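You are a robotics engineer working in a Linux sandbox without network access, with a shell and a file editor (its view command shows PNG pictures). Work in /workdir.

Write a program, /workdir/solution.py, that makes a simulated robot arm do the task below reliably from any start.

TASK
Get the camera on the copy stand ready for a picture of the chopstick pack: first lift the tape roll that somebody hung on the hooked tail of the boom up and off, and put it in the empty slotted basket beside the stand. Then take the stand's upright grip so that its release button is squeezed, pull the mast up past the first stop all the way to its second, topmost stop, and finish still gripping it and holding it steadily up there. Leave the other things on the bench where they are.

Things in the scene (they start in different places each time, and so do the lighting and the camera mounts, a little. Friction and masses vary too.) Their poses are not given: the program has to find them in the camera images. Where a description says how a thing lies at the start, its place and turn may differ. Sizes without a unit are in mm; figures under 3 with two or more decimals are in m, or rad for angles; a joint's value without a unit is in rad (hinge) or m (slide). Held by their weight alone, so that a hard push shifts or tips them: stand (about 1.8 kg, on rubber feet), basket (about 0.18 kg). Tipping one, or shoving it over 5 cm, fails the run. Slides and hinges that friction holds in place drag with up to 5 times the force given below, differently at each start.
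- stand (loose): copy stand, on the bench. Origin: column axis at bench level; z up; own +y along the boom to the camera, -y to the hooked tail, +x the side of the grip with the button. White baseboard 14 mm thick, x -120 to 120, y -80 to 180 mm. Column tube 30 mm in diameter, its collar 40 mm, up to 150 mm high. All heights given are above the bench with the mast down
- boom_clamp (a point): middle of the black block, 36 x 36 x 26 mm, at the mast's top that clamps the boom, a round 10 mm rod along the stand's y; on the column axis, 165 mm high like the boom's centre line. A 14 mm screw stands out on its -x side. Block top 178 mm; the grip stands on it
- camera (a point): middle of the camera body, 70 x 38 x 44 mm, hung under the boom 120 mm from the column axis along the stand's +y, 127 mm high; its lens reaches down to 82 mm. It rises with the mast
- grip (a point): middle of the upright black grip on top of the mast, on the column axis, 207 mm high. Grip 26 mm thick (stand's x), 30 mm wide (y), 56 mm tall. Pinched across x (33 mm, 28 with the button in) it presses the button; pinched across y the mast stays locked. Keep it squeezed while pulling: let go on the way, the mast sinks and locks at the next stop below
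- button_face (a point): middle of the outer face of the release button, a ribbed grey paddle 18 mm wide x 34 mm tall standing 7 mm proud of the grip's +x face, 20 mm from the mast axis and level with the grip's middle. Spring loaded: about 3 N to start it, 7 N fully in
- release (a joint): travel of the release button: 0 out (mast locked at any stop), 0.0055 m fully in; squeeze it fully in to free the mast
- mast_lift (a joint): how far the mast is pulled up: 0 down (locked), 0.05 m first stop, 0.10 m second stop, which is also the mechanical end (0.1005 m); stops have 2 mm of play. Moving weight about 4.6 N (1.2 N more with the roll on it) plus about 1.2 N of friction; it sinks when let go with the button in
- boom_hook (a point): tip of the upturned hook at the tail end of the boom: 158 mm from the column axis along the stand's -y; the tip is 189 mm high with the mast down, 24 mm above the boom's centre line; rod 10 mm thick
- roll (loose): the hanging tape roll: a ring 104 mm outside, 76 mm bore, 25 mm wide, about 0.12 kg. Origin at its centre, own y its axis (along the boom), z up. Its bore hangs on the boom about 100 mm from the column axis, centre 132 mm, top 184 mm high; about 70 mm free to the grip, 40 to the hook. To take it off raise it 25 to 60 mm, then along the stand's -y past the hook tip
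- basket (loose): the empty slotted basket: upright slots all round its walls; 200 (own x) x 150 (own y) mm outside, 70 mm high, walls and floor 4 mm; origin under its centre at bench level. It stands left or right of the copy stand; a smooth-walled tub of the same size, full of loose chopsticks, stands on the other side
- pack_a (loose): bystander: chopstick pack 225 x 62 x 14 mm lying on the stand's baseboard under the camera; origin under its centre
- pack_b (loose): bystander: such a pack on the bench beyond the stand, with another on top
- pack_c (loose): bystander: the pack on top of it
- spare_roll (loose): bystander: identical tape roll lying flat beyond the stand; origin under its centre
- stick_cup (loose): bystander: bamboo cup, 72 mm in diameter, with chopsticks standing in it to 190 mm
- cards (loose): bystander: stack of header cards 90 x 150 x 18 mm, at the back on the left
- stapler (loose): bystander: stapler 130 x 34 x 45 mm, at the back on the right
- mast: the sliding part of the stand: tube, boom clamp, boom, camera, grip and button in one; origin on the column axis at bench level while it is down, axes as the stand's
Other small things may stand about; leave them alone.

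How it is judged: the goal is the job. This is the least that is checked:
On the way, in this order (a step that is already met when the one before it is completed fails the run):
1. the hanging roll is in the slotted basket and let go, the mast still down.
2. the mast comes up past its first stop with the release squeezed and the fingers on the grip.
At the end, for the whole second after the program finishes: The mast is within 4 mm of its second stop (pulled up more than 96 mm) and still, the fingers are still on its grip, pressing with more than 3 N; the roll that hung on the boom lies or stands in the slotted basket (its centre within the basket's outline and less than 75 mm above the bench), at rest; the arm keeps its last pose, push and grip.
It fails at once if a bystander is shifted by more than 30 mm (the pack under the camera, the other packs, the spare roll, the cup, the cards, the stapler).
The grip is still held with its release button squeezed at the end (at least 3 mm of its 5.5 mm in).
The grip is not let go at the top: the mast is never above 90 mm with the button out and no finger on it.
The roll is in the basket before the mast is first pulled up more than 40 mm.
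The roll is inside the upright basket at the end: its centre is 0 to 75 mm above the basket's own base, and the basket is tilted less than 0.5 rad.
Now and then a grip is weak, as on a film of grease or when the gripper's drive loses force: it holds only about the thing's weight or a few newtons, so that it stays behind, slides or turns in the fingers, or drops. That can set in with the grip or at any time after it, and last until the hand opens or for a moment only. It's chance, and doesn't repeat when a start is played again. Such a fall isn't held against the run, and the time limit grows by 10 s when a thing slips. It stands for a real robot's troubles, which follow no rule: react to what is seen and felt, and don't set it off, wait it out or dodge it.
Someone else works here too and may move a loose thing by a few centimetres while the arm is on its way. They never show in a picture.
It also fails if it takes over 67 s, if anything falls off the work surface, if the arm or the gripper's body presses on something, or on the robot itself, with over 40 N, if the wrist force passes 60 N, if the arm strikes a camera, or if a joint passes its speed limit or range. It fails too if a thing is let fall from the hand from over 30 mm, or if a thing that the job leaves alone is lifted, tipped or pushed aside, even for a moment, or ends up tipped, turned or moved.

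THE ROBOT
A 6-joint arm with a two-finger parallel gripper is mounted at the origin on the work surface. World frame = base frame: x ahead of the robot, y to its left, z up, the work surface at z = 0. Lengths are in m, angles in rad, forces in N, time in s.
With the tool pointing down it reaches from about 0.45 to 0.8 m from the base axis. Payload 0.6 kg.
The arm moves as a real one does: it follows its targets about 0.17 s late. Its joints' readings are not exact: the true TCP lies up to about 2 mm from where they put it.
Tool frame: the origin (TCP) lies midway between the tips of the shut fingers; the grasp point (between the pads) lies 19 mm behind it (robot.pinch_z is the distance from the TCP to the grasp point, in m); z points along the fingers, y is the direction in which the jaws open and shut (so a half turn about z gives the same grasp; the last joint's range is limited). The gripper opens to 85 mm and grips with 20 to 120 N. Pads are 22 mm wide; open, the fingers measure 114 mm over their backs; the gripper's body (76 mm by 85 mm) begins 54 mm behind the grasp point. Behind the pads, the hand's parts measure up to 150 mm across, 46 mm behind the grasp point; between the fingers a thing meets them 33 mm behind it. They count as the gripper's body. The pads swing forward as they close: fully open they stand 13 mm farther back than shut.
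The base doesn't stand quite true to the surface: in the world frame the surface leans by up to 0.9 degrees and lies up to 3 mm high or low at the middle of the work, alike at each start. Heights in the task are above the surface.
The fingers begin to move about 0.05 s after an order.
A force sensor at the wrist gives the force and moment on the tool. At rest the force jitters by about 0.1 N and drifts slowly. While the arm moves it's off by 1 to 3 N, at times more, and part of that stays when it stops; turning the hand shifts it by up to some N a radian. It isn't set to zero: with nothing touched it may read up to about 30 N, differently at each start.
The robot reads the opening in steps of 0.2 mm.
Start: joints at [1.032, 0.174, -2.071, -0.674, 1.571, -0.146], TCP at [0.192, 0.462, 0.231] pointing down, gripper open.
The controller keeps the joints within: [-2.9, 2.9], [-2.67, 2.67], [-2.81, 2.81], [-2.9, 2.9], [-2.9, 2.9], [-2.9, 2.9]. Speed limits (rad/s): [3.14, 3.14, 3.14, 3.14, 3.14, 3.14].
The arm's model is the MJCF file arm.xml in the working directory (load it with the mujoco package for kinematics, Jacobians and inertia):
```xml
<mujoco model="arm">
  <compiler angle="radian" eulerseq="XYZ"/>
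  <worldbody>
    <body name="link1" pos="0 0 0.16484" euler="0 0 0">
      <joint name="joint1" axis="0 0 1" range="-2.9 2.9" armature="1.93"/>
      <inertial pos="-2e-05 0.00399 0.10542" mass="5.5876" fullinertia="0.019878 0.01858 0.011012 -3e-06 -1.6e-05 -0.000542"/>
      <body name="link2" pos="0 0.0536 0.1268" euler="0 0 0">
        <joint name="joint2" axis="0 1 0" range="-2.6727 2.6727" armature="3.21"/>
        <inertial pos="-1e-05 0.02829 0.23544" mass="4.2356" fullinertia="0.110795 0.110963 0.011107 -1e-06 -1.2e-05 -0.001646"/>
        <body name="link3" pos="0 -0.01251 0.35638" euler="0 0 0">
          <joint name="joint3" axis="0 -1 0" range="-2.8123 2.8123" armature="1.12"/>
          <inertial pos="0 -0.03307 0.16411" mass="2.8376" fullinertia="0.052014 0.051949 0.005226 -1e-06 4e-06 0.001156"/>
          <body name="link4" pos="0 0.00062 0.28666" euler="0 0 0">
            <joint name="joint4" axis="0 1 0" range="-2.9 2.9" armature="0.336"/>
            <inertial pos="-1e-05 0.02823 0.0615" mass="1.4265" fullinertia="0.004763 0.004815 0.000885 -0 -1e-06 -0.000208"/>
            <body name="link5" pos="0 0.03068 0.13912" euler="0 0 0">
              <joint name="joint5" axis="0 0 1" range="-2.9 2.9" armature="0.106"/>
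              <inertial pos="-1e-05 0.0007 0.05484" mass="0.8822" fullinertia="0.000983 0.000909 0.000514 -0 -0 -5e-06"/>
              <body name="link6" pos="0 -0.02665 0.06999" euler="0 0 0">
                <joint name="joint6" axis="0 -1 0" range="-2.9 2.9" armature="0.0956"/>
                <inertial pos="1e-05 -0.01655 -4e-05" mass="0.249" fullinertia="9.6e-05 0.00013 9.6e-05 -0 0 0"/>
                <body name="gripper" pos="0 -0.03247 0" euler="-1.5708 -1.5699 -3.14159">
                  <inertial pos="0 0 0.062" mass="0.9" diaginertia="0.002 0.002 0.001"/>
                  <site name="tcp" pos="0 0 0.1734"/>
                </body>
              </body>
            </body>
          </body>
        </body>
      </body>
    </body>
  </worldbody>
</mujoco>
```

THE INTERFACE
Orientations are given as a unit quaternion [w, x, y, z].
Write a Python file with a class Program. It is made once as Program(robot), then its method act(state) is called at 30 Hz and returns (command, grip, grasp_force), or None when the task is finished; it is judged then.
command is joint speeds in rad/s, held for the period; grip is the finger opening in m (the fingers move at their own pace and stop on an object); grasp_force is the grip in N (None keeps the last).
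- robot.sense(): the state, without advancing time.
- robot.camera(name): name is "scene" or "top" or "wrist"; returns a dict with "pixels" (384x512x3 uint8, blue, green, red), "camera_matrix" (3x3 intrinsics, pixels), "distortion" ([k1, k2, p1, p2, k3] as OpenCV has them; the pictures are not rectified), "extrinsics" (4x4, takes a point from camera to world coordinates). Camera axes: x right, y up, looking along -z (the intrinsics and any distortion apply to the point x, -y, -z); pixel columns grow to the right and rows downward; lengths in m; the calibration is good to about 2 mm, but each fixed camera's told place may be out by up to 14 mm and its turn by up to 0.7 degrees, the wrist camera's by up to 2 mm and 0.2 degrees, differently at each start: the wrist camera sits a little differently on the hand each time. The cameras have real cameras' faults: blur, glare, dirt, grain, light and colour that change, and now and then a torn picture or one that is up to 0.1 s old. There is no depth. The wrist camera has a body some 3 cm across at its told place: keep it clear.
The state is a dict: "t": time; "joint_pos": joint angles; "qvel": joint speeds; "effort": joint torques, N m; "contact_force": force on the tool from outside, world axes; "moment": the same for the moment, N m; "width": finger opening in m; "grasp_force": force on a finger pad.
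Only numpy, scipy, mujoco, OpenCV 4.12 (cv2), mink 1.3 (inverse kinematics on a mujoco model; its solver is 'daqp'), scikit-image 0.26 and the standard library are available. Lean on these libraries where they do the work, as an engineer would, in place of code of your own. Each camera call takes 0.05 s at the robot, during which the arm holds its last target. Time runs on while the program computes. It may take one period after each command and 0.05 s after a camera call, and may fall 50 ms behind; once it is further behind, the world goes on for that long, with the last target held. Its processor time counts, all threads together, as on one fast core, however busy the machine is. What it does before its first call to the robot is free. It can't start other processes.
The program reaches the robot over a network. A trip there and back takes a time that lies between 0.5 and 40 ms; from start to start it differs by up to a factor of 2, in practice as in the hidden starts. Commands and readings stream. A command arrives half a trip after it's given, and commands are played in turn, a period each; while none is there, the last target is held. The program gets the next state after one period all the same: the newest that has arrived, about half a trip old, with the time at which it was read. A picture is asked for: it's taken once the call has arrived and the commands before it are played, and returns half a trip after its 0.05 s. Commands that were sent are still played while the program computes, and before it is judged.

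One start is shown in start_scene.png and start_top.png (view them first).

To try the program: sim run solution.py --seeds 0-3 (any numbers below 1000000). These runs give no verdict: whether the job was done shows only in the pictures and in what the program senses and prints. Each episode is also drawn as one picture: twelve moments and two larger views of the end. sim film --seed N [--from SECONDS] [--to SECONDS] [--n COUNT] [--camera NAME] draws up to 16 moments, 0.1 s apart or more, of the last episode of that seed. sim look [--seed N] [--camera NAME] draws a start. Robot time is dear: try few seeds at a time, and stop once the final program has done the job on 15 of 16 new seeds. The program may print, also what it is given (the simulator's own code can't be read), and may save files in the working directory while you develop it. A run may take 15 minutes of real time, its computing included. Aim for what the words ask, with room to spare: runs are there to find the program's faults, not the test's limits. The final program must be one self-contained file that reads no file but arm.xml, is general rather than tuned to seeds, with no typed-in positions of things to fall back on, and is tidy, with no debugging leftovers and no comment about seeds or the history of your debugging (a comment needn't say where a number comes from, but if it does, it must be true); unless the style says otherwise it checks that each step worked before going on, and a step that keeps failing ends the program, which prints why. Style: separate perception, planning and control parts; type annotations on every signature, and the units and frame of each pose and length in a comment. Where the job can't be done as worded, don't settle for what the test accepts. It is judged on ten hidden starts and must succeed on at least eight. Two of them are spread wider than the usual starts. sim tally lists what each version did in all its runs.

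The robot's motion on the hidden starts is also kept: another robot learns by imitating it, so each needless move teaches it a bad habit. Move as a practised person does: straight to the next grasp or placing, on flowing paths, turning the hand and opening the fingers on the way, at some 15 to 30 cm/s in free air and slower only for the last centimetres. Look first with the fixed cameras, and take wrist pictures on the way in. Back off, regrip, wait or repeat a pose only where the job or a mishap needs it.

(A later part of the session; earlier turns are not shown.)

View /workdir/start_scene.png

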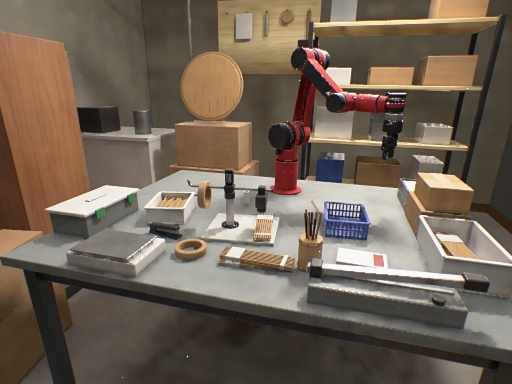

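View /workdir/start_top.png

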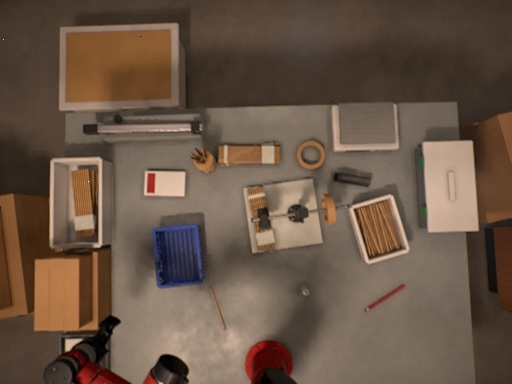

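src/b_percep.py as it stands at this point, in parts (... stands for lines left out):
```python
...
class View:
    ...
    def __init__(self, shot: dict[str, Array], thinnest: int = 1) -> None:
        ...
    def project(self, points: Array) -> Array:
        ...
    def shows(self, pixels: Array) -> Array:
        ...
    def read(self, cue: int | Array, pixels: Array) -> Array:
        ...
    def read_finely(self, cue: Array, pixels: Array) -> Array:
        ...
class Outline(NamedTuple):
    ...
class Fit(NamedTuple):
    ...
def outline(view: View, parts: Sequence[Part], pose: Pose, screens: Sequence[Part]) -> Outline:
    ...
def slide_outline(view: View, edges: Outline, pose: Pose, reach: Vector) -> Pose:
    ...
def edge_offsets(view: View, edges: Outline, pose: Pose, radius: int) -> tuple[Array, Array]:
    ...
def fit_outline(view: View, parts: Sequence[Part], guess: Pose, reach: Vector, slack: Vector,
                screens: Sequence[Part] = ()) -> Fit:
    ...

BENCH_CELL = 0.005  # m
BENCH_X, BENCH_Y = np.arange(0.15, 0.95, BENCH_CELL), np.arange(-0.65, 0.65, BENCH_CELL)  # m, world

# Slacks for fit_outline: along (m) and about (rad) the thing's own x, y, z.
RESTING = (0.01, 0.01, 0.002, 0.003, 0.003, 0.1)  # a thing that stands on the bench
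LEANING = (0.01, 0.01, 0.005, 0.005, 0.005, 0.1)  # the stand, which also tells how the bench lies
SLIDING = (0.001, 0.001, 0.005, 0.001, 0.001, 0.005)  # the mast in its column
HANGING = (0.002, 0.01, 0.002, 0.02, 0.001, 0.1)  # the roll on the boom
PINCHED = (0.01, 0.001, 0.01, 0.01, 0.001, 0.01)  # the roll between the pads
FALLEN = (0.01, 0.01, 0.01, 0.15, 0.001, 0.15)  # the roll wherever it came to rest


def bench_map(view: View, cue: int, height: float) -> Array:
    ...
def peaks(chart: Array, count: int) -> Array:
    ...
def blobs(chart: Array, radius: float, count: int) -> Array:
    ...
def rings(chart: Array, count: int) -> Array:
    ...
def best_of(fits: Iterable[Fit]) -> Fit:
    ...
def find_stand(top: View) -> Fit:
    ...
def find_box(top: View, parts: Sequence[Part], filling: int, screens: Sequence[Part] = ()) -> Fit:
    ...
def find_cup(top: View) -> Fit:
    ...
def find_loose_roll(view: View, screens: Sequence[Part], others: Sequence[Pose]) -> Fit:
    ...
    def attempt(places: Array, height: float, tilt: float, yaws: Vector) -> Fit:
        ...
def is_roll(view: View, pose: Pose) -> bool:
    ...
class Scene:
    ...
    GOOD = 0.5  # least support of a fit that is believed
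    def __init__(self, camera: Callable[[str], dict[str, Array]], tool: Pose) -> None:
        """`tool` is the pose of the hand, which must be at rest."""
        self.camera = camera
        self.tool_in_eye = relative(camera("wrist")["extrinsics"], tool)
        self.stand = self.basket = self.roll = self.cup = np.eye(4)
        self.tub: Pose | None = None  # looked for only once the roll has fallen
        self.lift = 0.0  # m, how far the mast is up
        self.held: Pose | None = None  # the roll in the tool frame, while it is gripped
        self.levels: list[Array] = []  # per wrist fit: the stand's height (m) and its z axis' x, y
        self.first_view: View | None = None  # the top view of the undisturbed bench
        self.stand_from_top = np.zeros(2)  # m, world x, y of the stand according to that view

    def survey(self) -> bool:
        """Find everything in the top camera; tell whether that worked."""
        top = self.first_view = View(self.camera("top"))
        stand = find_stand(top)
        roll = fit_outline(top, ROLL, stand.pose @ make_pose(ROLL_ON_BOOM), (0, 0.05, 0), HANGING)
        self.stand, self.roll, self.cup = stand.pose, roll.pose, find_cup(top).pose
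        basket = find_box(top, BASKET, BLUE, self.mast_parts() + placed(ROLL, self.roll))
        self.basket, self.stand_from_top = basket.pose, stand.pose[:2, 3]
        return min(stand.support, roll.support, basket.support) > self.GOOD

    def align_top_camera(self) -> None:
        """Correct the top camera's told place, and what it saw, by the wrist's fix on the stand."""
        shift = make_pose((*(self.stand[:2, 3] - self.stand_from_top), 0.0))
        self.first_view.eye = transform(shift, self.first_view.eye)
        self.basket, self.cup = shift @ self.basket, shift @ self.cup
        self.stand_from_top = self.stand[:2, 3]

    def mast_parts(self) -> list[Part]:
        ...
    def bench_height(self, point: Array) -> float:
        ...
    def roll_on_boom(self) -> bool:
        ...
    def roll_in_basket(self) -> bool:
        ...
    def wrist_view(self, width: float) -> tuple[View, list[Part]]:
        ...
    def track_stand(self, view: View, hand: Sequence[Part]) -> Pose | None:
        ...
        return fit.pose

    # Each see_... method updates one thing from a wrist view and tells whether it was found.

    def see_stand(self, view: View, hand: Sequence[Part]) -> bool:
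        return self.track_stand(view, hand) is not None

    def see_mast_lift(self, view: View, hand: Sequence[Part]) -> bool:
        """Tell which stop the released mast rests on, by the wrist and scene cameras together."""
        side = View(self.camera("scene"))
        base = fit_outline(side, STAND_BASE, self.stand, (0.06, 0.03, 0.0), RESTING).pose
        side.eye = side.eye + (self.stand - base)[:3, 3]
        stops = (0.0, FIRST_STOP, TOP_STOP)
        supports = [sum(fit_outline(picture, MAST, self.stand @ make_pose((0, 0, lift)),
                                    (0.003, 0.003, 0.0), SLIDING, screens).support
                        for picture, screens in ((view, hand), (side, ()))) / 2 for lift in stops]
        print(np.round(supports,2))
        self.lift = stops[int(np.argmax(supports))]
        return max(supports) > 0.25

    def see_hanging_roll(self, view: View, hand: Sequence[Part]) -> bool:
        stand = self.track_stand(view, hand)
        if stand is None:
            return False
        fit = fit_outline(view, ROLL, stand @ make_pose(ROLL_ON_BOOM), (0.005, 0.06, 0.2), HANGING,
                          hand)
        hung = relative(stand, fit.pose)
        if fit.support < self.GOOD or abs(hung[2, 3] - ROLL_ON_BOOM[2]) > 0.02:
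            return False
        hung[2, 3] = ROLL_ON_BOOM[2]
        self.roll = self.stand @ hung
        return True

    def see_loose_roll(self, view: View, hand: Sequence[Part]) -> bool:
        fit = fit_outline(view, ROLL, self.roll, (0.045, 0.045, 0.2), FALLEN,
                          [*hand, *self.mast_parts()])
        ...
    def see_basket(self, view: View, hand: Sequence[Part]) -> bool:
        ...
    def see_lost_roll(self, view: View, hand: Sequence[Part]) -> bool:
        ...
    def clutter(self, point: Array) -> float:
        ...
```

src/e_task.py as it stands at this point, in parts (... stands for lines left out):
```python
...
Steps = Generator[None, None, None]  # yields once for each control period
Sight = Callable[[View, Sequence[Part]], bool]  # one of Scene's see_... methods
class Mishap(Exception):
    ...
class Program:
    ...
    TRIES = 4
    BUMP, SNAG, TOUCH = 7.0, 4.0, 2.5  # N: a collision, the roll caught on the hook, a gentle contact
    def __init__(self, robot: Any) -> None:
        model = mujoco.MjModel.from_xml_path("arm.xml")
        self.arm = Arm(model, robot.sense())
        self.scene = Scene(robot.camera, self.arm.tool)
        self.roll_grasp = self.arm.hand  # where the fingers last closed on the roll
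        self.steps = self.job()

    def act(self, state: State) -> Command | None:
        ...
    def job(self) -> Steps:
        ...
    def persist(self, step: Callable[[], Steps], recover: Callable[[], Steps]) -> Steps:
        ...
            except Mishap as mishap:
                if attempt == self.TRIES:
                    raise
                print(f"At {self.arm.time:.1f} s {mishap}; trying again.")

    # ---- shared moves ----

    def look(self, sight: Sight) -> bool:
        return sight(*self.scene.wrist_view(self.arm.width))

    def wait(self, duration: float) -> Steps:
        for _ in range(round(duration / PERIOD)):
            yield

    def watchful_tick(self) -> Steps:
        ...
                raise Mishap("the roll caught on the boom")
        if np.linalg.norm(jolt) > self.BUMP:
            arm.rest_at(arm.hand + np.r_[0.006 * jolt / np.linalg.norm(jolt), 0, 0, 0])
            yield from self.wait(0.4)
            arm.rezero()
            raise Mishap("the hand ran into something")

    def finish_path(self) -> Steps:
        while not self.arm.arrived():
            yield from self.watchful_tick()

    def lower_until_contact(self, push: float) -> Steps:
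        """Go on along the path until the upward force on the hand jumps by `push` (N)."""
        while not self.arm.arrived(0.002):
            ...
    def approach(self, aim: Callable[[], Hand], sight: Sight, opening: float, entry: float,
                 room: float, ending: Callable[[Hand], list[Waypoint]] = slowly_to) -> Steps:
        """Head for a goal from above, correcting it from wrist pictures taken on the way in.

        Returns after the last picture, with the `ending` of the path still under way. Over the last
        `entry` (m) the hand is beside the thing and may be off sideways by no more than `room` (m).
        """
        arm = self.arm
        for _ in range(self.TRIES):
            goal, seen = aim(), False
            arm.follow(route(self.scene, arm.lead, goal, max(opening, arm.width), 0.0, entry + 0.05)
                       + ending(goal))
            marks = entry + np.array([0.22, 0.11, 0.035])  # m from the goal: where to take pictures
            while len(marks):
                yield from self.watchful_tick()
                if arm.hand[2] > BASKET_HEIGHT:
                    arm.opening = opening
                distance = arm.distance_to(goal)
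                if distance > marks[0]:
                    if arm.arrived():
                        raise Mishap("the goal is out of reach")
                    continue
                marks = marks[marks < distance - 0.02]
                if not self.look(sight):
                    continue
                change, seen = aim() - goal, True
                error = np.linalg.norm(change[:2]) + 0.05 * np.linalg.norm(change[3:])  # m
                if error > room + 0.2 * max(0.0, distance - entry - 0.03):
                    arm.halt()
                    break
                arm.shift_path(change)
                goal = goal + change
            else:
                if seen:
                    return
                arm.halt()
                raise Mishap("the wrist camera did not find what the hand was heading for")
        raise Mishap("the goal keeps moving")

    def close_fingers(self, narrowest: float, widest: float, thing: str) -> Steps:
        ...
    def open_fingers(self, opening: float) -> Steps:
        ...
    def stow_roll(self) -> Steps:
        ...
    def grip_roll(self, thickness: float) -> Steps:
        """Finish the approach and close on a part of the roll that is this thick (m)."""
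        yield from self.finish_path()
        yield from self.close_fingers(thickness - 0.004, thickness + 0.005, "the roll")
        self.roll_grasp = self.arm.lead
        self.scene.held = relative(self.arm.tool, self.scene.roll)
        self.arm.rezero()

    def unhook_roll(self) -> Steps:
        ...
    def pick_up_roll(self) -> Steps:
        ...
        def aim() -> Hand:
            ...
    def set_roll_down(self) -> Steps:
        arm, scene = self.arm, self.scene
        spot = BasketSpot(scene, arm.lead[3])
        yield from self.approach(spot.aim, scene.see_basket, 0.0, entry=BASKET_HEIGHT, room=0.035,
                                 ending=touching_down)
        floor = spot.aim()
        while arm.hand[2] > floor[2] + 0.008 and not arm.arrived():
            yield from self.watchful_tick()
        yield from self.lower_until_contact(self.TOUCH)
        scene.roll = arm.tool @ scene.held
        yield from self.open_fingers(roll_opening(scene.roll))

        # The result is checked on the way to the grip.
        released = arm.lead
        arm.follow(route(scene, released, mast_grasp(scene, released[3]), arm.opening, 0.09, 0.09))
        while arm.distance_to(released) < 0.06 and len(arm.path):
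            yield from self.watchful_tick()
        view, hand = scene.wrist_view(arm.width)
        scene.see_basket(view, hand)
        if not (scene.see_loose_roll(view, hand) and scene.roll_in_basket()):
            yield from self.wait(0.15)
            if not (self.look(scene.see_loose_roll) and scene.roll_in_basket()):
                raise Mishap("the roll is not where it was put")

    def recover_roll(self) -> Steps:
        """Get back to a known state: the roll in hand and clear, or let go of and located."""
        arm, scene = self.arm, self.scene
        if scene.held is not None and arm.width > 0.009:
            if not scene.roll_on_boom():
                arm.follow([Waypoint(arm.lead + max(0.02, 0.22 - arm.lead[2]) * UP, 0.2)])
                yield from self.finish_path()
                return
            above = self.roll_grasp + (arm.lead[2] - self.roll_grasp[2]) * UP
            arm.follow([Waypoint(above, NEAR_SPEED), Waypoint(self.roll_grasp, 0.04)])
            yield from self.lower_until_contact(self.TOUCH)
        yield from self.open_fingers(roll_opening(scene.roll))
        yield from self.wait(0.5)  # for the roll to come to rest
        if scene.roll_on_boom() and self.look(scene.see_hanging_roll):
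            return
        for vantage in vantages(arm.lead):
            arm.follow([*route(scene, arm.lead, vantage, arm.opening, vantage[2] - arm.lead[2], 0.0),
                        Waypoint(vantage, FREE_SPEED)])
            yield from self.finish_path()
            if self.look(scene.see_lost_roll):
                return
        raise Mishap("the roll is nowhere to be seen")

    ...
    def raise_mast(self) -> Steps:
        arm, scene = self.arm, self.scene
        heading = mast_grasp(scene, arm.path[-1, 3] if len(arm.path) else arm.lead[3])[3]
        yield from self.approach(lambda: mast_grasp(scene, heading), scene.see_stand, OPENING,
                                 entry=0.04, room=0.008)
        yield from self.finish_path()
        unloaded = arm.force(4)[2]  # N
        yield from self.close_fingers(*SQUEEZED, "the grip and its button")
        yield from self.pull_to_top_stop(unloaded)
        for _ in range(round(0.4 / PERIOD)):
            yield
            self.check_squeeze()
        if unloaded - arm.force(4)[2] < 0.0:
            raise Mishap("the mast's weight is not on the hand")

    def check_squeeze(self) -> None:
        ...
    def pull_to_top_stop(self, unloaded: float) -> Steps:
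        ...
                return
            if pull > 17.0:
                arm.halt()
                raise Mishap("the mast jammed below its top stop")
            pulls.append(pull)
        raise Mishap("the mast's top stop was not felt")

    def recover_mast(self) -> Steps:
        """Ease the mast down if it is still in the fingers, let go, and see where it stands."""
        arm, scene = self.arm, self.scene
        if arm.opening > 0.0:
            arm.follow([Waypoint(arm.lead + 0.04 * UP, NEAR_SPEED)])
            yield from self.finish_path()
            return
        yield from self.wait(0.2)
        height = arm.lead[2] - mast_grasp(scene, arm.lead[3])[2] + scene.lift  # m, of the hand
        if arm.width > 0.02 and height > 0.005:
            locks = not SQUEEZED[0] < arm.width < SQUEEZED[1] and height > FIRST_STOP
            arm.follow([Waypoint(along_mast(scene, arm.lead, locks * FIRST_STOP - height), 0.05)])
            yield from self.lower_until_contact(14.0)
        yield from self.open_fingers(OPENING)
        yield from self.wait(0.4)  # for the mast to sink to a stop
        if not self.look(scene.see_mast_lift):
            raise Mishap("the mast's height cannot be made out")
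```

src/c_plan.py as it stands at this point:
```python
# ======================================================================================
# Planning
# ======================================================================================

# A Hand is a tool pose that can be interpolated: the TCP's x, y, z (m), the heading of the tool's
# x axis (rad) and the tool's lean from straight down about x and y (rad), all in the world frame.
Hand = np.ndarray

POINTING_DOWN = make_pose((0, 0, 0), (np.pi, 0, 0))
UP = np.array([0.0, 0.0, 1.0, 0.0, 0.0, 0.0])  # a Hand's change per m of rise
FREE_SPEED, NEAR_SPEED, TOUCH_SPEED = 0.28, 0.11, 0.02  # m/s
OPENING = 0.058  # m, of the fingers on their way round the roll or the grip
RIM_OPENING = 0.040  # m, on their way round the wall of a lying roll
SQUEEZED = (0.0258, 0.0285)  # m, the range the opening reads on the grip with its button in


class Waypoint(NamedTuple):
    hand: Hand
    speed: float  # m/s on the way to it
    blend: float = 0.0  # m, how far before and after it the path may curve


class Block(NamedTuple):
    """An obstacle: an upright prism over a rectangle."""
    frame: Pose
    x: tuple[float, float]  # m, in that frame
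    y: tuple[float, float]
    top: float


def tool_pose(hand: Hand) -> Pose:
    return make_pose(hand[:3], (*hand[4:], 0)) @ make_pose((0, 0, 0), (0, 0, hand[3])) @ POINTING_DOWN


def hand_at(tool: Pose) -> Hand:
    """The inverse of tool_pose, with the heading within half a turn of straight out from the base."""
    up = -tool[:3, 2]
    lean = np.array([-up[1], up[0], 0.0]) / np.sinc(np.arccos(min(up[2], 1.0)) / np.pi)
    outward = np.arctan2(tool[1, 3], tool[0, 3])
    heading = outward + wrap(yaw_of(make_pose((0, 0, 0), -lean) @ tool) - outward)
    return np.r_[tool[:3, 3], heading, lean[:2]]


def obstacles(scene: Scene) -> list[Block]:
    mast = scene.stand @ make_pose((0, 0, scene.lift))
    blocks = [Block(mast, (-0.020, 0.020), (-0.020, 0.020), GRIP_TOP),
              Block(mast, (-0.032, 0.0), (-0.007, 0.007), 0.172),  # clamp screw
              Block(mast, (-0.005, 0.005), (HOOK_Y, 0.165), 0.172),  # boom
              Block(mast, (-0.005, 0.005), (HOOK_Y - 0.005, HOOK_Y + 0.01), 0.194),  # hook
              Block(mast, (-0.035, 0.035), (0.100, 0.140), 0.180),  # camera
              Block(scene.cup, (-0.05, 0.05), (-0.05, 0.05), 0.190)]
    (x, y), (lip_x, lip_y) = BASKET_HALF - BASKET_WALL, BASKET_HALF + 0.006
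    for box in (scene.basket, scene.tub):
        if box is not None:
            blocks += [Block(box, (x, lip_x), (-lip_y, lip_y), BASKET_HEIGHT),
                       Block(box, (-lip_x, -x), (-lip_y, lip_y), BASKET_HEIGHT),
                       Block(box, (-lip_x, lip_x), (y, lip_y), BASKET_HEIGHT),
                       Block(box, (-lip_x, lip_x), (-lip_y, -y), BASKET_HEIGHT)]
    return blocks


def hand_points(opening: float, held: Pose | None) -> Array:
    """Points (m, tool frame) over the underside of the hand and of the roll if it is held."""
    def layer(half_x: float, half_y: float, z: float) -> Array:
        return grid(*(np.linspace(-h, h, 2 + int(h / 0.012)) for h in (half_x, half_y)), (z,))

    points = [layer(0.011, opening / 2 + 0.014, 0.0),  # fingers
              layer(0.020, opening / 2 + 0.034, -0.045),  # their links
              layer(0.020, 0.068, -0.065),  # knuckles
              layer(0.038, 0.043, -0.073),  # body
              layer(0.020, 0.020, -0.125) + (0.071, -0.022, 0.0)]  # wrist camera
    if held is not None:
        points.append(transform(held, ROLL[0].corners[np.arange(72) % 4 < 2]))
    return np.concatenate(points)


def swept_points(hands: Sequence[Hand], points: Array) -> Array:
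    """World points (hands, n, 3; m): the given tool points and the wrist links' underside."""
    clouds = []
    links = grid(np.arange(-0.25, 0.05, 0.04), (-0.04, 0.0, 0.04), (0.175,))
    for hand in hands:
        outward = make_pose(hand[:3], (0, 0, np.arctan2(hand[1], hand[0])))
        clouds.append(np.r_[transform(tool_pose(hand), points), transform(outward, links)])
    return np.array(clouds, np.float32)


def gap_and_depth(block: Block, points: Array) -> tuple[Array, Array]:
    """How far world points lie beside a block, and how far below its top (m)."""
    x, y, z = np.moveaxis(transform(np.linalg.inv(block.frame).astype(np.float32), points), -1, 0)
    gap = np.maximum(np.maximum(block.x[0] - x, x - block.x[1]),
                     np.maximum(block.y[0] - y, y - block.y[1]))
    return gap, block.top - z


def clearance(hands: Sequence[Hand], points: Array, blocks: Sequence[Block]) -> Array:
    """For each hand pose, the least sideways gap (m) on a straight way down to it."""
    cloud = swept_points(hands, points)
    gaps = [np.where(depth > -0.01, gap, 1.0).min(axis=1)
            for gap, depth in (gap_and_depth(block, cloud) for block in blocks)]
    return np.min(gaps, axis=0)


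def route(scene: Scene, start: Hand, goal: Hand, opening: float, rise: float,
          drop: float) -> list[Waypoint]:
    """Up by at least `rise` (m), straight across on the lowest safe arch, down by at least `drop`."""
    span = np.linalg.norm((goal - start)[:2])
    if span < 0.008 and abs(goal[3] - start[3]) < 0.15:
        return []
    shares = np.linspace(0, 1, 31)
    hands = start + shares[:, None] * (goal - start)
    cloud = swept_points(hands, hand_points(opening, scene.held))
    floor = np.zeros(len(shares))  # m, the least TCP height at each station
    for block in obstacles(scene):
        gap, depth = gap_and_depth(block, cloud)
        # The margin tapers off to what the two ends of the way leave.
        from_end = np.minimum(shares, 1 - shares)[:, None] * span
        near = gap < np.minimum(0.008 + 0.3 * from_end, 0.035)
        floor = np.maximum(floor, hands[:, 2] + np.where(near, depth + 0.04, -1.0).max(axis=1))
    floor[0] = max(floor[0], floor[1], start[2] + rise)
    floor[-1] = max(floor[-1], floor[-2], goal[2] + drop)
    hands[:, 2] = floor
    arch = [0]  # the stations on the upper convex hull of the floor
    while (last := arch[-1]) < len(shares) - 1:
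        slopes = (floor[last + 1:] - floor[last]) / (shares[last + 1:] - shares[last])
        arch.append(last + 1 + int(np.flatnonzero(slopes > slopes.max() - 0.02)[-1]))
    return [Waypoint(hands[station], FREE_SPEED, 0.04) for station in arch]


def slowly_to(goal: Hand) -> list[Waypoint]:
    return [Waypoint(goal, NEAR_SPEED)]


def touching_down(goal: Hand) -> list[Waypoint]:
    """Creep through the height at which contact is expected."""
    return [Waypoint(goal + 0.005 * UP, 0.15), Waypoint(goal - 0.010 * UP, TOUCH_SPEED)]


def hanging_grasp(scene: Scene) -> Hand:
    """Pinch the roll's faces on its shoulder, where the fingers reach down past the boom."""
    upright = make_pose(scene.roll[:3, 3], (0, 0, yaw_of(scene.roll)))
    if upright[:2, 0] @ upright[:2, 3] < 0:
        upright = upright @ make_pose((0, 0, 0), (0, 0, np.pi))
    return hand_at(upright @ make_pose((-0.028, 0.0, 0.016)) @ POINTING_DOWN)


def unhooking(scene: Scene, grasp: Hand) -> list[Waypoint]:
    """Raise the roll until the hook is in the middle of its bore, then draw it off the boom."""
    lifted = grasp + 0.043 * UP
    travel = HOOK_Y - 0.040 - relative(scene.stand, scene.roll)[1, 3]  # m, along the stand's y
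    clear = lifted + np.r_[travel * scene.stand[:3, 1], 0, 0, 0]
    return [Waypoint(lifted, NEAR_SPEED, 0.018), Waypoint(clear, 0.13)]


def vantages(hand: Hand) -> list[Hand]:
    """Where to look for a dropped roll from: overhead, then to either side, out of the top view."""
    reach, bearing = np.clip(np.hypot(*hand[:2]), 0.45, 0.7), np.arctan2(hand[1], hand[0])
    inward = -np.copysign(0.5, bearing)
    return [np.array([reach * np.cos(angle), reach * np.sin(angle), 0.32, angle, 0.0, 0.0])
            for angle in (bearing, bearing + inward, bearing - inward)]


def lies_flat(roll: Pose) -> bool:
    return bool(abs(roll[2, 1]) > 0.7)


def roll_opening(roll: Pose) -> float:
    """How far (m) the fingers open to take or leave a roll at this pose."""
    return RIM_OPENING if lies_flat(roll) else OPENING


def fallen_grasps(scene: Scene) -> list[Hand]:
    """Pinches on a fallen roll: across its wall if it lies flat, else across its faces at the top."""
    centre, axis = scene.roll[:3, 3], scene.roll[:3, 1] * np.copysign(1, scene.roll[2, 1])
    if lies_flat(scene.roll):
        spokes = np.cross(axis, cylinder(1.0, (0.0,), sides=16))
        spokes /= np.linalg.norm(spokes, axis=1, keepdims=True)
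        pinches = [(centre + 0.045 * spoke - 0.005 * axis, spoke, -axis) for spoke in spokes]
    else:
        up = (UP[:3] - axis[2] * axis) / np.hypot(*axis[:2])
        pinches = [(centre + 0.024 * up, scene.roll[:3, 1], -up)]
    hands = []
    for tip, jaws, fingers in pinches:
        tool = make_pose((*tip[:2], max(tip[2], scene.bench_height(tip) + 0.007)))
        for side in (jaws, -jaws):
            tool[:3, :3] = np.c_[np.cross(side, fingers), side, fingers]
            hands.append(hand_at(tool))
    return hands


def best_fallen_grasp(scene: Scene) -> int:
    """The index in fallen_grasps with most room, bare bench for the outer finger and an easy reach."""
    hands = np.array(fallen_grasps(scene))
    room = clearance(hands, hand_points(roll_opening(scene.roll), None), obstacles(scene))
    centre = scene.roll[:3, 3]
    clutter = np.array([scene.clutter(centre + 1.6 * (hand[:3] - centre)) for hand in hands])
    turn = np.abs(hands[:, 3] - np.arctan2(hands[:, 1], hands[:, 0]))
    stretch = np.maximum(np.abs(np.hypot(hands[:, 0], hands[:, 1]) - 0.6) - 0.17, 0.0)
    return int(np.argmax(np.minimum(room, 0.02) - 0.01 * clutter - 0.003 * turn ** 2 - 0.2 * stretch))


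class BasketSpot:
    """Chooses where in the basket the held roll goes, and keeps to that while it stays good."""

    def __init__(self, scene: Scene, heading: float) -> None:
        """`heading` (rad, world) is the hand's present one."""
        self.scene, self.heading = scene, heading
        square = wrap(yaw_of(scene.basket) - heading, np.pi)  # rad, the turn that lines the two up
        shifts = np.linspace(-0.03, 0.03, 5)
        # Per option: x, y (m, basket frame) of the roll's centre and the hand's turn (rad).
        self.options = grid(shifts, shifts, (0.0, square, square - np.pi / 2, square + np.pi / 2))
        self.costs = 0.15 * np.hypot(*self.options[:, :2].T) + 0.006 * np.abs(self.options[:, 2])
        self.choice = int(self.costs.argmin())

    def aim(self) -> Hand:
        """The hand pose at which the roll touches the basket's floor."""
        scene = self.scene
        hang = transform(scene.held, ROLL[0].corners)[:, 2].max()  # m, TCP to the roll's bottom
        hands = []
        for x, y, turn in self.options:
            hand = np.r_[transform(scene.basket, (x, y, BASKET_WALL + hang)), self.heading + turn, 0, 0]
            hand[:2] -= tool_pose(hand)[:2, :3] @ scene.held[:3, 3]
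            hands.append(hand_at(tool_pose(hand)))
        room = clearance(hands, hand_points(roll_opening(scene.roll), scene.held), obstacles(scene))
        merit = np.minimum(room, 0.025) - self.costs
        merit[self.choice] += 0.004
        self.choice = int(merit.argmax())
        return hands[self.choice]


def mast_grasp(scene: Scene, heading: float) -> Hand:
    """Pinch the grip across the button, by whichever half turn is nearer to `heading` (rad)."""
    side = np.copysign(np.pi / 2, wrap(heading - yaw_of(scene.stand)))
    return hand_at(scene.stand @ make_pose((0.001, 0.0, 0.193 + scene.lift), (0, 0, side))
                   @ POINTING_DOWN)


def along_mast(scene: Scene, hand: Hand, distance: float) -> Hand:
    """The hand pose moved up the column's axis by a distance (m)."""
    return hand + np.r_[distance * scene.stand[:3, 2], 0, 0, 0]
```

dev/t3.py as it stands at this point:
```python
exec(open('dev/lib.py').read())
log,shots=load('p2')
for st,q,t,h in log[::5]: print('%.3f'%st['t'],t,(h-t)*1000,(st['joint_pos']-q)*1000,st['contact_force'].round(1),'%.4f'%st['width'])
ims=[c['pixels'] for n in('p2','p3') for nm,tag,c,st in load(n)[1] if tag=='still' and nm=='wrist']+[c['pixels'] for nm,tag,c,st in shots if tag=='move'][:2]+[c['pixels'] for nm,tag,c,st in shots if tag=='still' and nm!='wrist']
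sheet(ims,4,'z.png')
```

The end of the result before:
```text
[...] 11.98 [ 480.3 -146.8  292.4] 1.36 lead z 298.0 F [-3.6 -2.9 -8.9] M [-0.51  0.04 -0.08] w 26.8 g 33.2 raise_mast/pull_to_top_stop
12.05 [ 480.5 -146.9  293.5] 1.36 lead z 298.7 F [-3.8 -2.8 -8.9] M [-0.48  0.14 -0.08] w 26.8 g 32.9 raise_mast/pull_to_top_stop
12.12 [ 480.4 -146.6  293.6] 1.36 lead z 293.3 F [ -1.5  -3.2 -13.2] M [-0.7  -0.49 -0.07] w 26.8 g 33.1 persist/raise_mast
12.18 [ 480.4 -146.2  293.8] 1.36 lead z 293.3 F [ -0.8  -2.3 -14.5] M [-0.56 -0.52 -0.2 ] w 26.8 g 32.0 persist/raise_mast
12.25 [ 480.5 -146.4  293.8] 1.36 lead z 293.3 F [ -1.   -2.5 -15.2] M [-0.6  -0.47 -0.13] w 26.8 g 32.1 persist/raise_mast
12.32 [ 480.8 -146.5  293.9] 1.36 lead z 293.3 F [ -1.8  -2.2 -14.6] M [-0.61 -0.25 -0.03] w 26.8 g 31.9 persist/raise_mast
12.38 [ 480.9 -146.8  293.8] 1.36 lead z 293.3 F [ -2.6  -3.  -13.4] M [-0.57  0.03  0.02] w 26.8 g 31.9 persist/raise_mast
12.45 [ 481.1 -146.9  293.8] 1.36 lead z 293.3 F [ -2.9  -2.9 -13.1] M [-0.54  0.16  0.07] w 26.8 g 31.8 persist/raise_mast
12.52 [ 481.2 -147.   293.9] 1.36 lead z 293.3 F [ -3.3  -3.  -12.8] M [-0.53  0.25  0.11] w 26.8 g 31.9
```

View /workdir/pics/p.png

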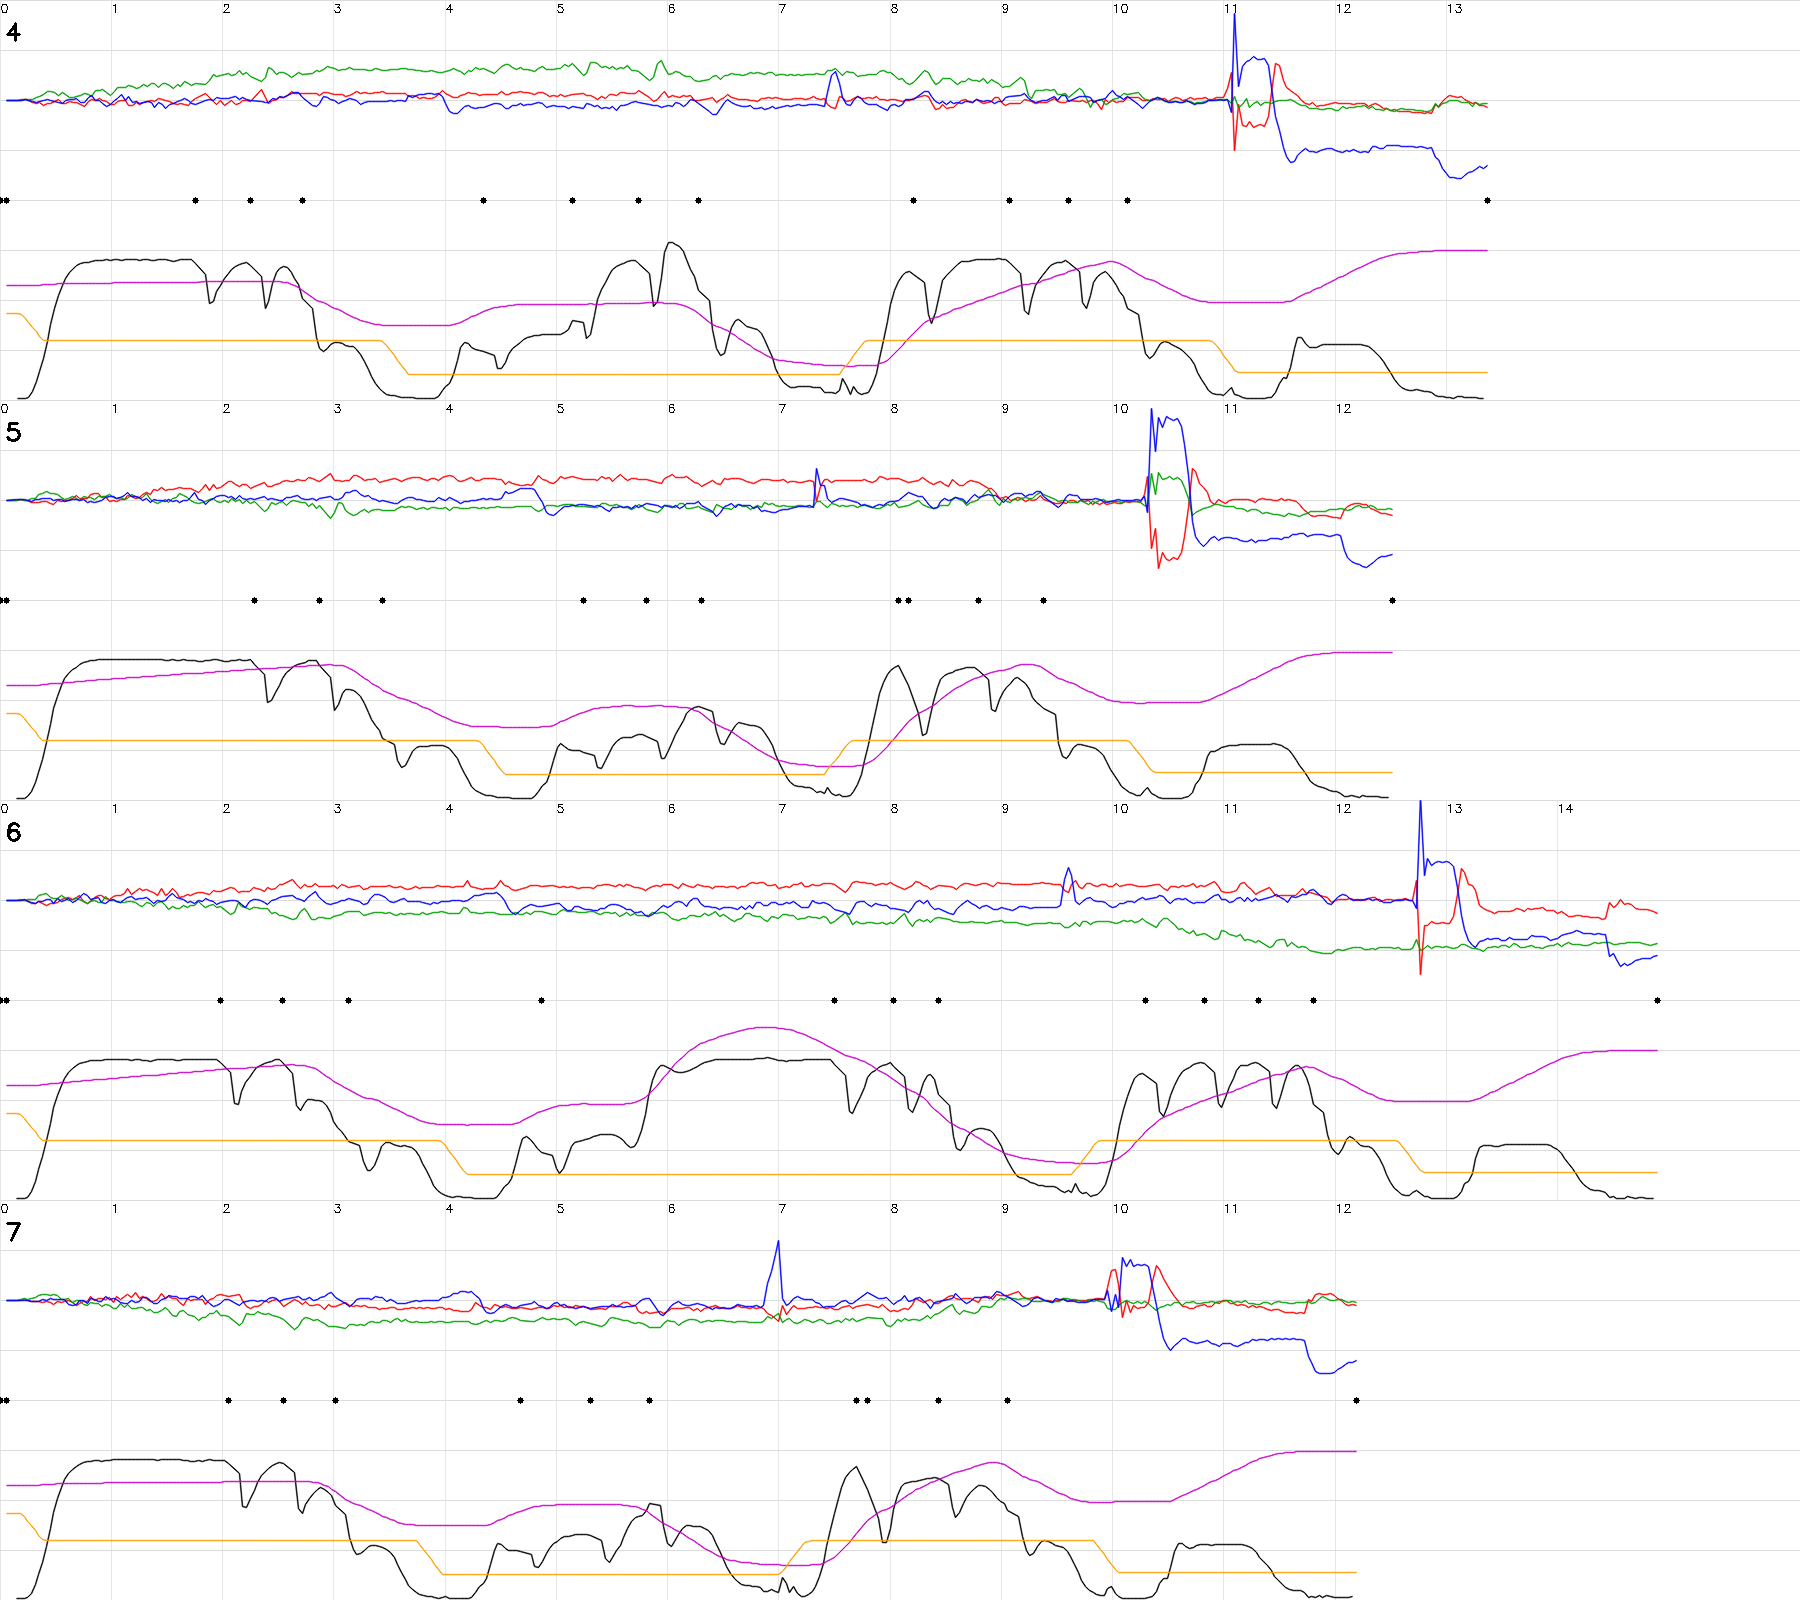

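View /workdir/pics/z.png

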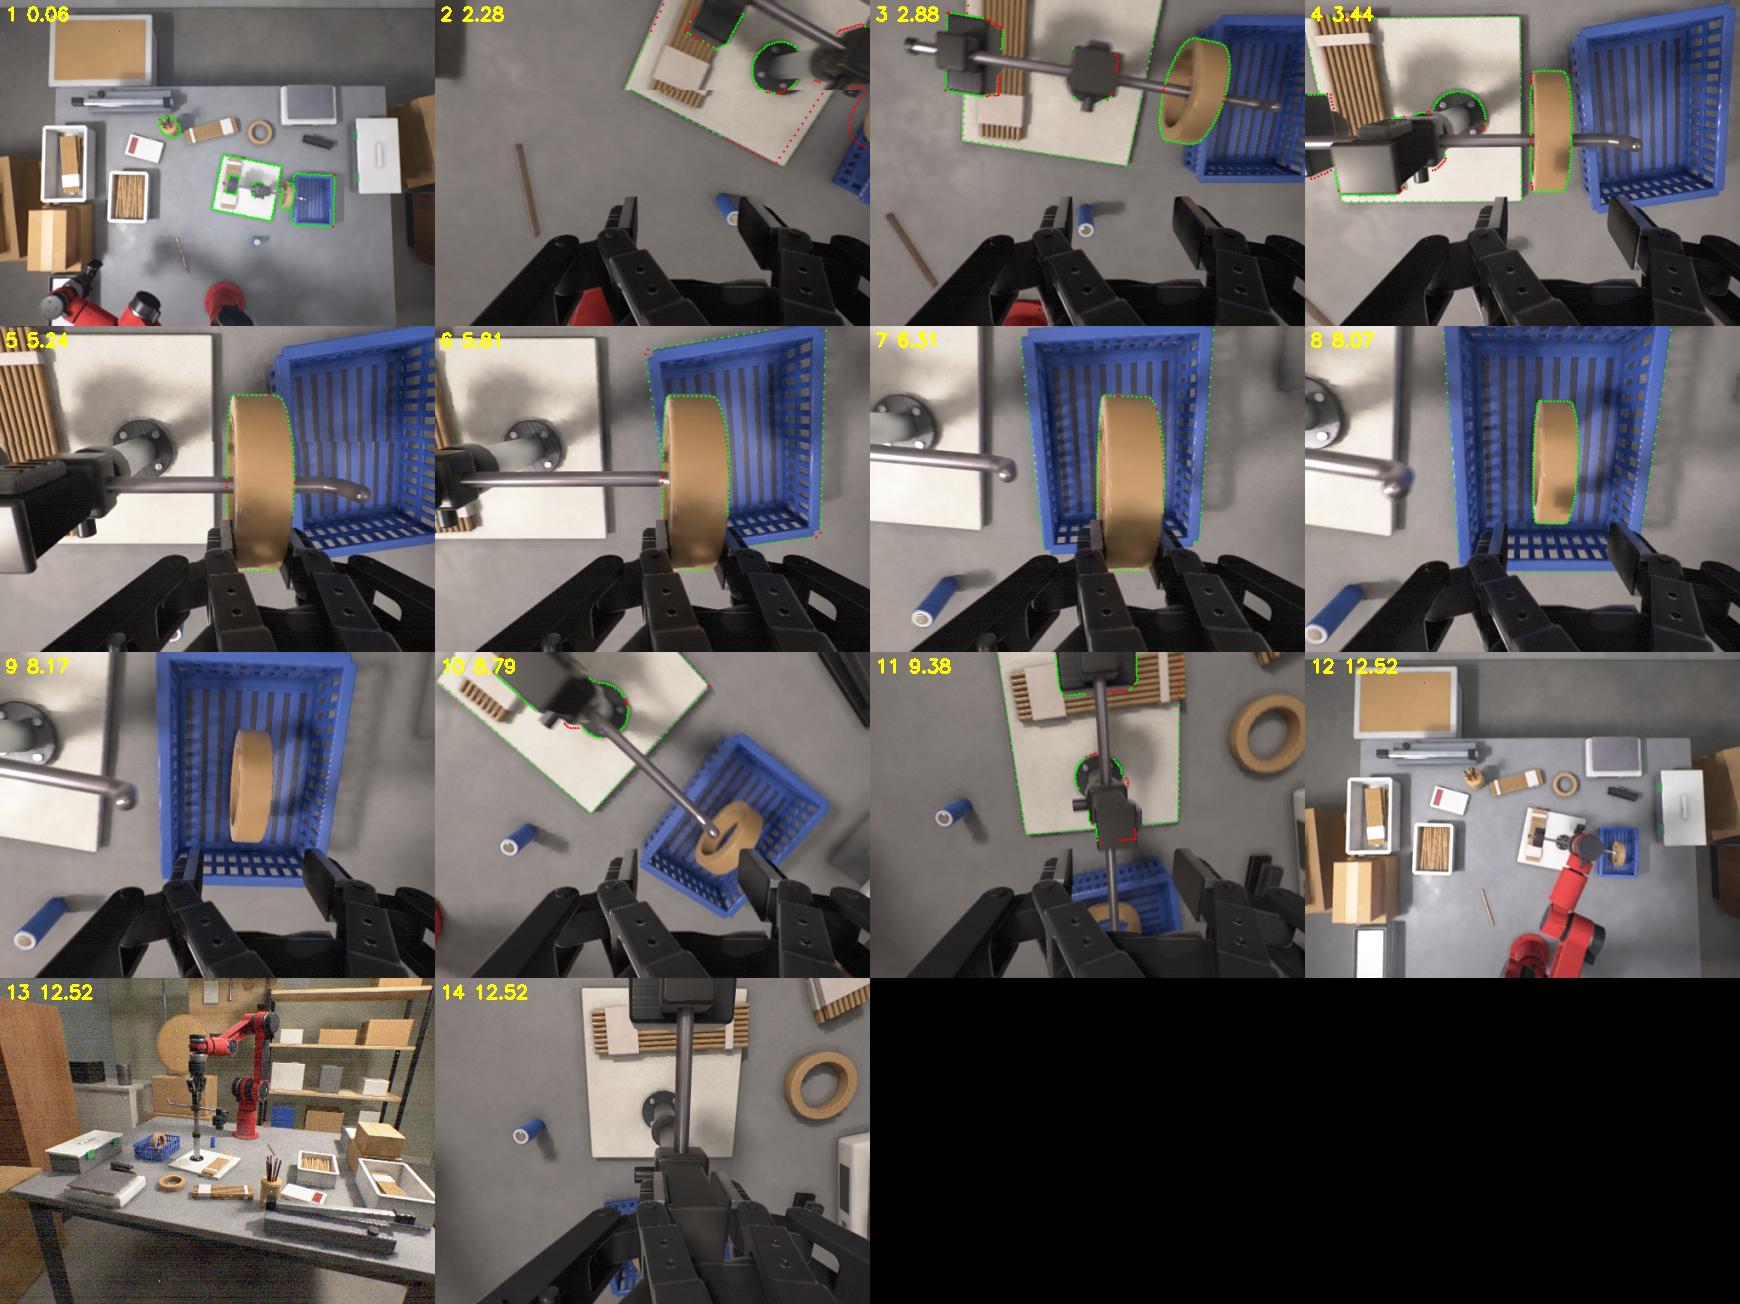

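```bash
cd /workdir; python - <<'E'
s=open('src/b_percep.py').read()
a=s.index("    def see_mast_lift"); b=s.index("    def see_hanging_roll")
s=s[:a]+'''    def see_mast_lift(self, view: View, hand: Sequence[Part]) -> bool:
        """Measure the lift in the scene camera, against its first picture; the wrist view votes too."""
        before, now = View(self.first_side_shot), View(self.camera("scene"))
        ray = transform(self.first_stand, (0, 0, 0.1)) - before.eye
        for reach in ((0.09, 0.04, 0.0), (0.01, 0.01, 0.0)):  # line the camera up with the stand
            error = (fit_outline(before, STAND, self.first_stand, reach, UPRIGHT).pose
                     - self.first_stand)[:3, 3]
            now.eye = before.eye = before.eye - error + ray * (error @ ray) / (ray @ ray)

        def mast_fit(picture: View, guess: Pose, screens: Sequence[Part] = ()) -> Fit:
            return fit_outline(picture, MAST, guess, (0.003, 0.003, 0.0), SLIDING, screens)

        down = mast_fit(before, self.first_stand).pose
        fits = [mast_fit(now, self.stand @ make_pose((0, 0, lift)))
                for lift in np.linspace(0.0, TOP_STOP, 11)]
        fit = best_of(Fit(pose, (2 * support + mast_fit(view, pose, hand).support) / 3)
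                      for pose, support in fits)
        print(fit.support,(fit.pose - down)[2, 3])
        if fit.support > 0.3:
            lift = (fit.pose - down)[2, 3]
            self.lift = 0.0 if lift < 0.005 else min(lift, TOP_STOP)
        return fit.support > 0.3

'''+s[b:]
s=s.replace("SLIDING = (","UPRIGHT = (0.005, 0.005, 0.005, 0.001, 0.001, 0.001)  # the stand once its turn is known\nSLIDING = (")
s=s.replace('''        self.stand = self.basket = self.roll = self.cup = np.eye(4)
''','''        self.first_side_shot = camera("scene")  # shows the mast down
        self.stand = self.basket = self.roll = self.cup = np.eye(4)
''')
s=s.replace("        self.stand_from_top = np.zeros(2)  # m, world x, y of the stand according to that view\n","        self.first_stand = self.stand  # the stand's pose according to that view\n")
s=s.replace("self.basket, self.stand_from_top = basket.pose, stand.pose[:2, 3]","self.basket, self.first_stand = basket.pose, stand.pose")
s=s.replace("(*(self.stand[:2, 3] - self.stand_from_top), 0.0)","(*(self.stand - self.first_stand)[:2, 3], 0.0)").replace("self.stand_from_top = self.stand[:2, 3]","self.first_stand = self.stand")
open('src/b_percep.py','w').write(s)

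s=open('src/e_task.py').read()
a=s.index("            marks = entry"); b=s.index("                if error > room")
s=s[:a]+'''            marks = entry + np.array([0.15, 0.035])  # m from the goal: where to take pictures
            while len(marks):
                yield from self.watchful_tick()
                if arm.hand[2] > BASKET_HEIGHT:
                    arm.opening = opening
                distance = arm.distance_to(goal)
                if distance > marks[0] and arm.arrived():
                    raise Mishap("the goal is out of reach")
                if distance > marks[0] or arm.time < self.last_look + 0.2:
                    continue
                found = self.look(sight)
                # A miss or a surprise may be a torn or stale picture, so a second one decides.
                if not found or (seen and size_of(aim() - goal) > room / 3):
                    yield from self.watchful_tick()
                    found = self.look(sight) or found
                marks = marks[marks < distance - 0.02]
                if not found:
                    continue
                change, seen = aim() - goal, True
'''+s[b:].replace("if error > room","if size_of(change) > room")
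s=s.replace('''    def look(self, sight: Sight) -> bool:
''','''    def look(self, sight: Sight) -> bool:
        self.last_look = self.arm.time
''').replace("        self.steps = self.job()","        self.last_look = 0.0  # s\n        self.steps = self.job()")
s=s.replace('''        view, hand = scene.wrist_view(arm.width)
        scene.see_basket(view, hand)
        if not (scene.see_loose_roll(view, hand) and scene.roll_in_basket()):
            yield from self.wait(0.15)
            if not (self.look(scene.see_loose_roll) and scene.roll_in_basket()):
''','''        if not self.look(scene.see_stowed_roll):
            yield from self.wait(0.15)
            if not self.look(scene.see_stowed_roll):
''')
a=s.index("        yield from self.close_fingers(*SQ"); b=s.index("    def recover_mast")
s=s[:a]+'''        arm.shift_path(0.003 * UP)  # gives way to the pads, which swing forward as they close
        yield from self.close_fingers(*SQUEEZED, "the grip and its button")
        yield from self.pull_to_top_stop(unloaded)

    def squeezing(self) -> bool:
        """Whether the fingers are firmly on the grip with its button in."""
        return SQUEEZED[0] < self.arm.width < SQUEEZED[1] and self.arm.pad_force > 10.0

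    def pull_to_top_stop(self, unloaded: float) -> Steps:
        """Pull until the end stop is felt and stays felt. `unloaded` is a free hand's force z (N)."""
        arm, scene = self.arm, self.scene
        start, travel = np.r_[arm.lead[:2], arm.hand[2], arm.lead[3:]], TOP_STOP - scene.lift
        doubt = 0.001 if scene.lift == 0.0 else 0.007  # m; a lift read from a picture is less sure
        creep = Waypoint(along_mast(scene, start, travel + 0.016), 0.01)  # makes up for some slip
        arm.follow([Waypoint(along_mast(scene, start, travel - doubt), NEAR_SPEED), creep])
        pulls = [0.0]  # N, while the mast slides
        held_since = None  # s
        while held_since is None or arm.time < held_since + 0.35:
            yield
            pull, left = unloaded - arm.force()[2], travel - (arm.hand[2] - start[2])
            sliding = np.quantile(pulls, 0.7)
            if not self.squeezing():
                arm.halt()
                raise Mishap("the fingers lost their squeeze on the button")
            if held_since is not None:
                if pull < sliding - 1.5:  # the grip gave a little
                    held_since = None
                    arm.follow([creep])
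            elif left < doubt + 0.001 and pull > max(sliding, 5.5) + self.TOUCH:
                held_since = arm.time
                arm.rest_at(along_mast(scene, start, travel - left - 0.0003))
            elif pull > 17.0:
                arm.halt()
                raise Mishap("the mast jammed below its top stop")
            elif arm.arrived(0.002):
                raise Mishap("the mast's top stop was not felt")
            elif left > 0.0:
                pulls.append(pull)

'''+s[b:]
s=s.replace("locks = not SQUEEZED[0] < arm.width < SQUEEZED[1] and","locks = not self.squeezing() and")
s=s.replace('''        yield from self.finish_path()
        yield from self.close_fingers(thickness''','''        yield from self.finish_path(0.008)
        yield from self.close_fingers(thickness''')
s=s.replace('''    def finish_path(self) -> Steps:
        while not self.arm.arrived():''','''    def finish_path(self, tolerance: float = 0.004) -> Steps:
        """Go on until the hand is within `tolerance` (m) of the path's end."""
        while not self.arm.arrived(tolerance):''')
open('src/e_task.py','w').write(s)
s=open('src/c_plan.py').read()
s=s.replace("def obstacles",'''def size_of(change: Hand) -> float:
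    """About how far (m) a change of hand pose moves the fingers sideways."""
    return float(np.linalg.norm(change[:2]) + 0.04 * np.linalg.norm(change[3:]))


def obstacles''')
open('src/c_plan.py','w').write(s)
E
cat > dev/t6.py <<'E'
exec(open('dev/lib.py').read())
m=mujoco.MjModel.from_xml_path('arm.xml')
for i in (2,4,5,6,7):
    d=load(f's{i}'); a=Arm(m,d['state']); sc=Scene(lambda n:d[n],a.tool)
    log,shots,fits=load(f'r{i}'); sc.first_stand=log[120][6]; sc.stand=log[-1][6]
    w0=shots[max(f[0] for f in fits)][2]
    for w,sd,wd in((w0,d['scene2'],.058),(shots[-1][2],shots[-2][2],.027)):
        sc.camera=lambda n:w if n=='wrist' else sd; t=time.process_time(); sc.see_mast_lift(*sc.wrist_view(wd))
    print(i,time.process_time()-t)
E
OMP_NUM_THREADS=1 python dev/t6.py; sed -i '/print(fit.support/d' src/b_percep.py
```

```text
0.7187214493751526 0.00017043702659938226
0.6357042988141378 0.10299360135950943
2 0.08158794199999997
0.6769220431645712 -0.0006575791635835592
0.6322290897369385 0.09706404616917336
4 0.08960310399999993
0.7503983577092489 0.004690763470890875
0.7282913227876028 0.10619072038762671
5 0.08947139400000004
0.7266671458880106 0.0006368073613961809
0.7653396725654602 0.10415942968493434
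6 0.08520423300000002
0.7027924060821533 -0.0011654760832318324
0.582258383433024 0.10448457213229888
7 0.08213190199999998
```

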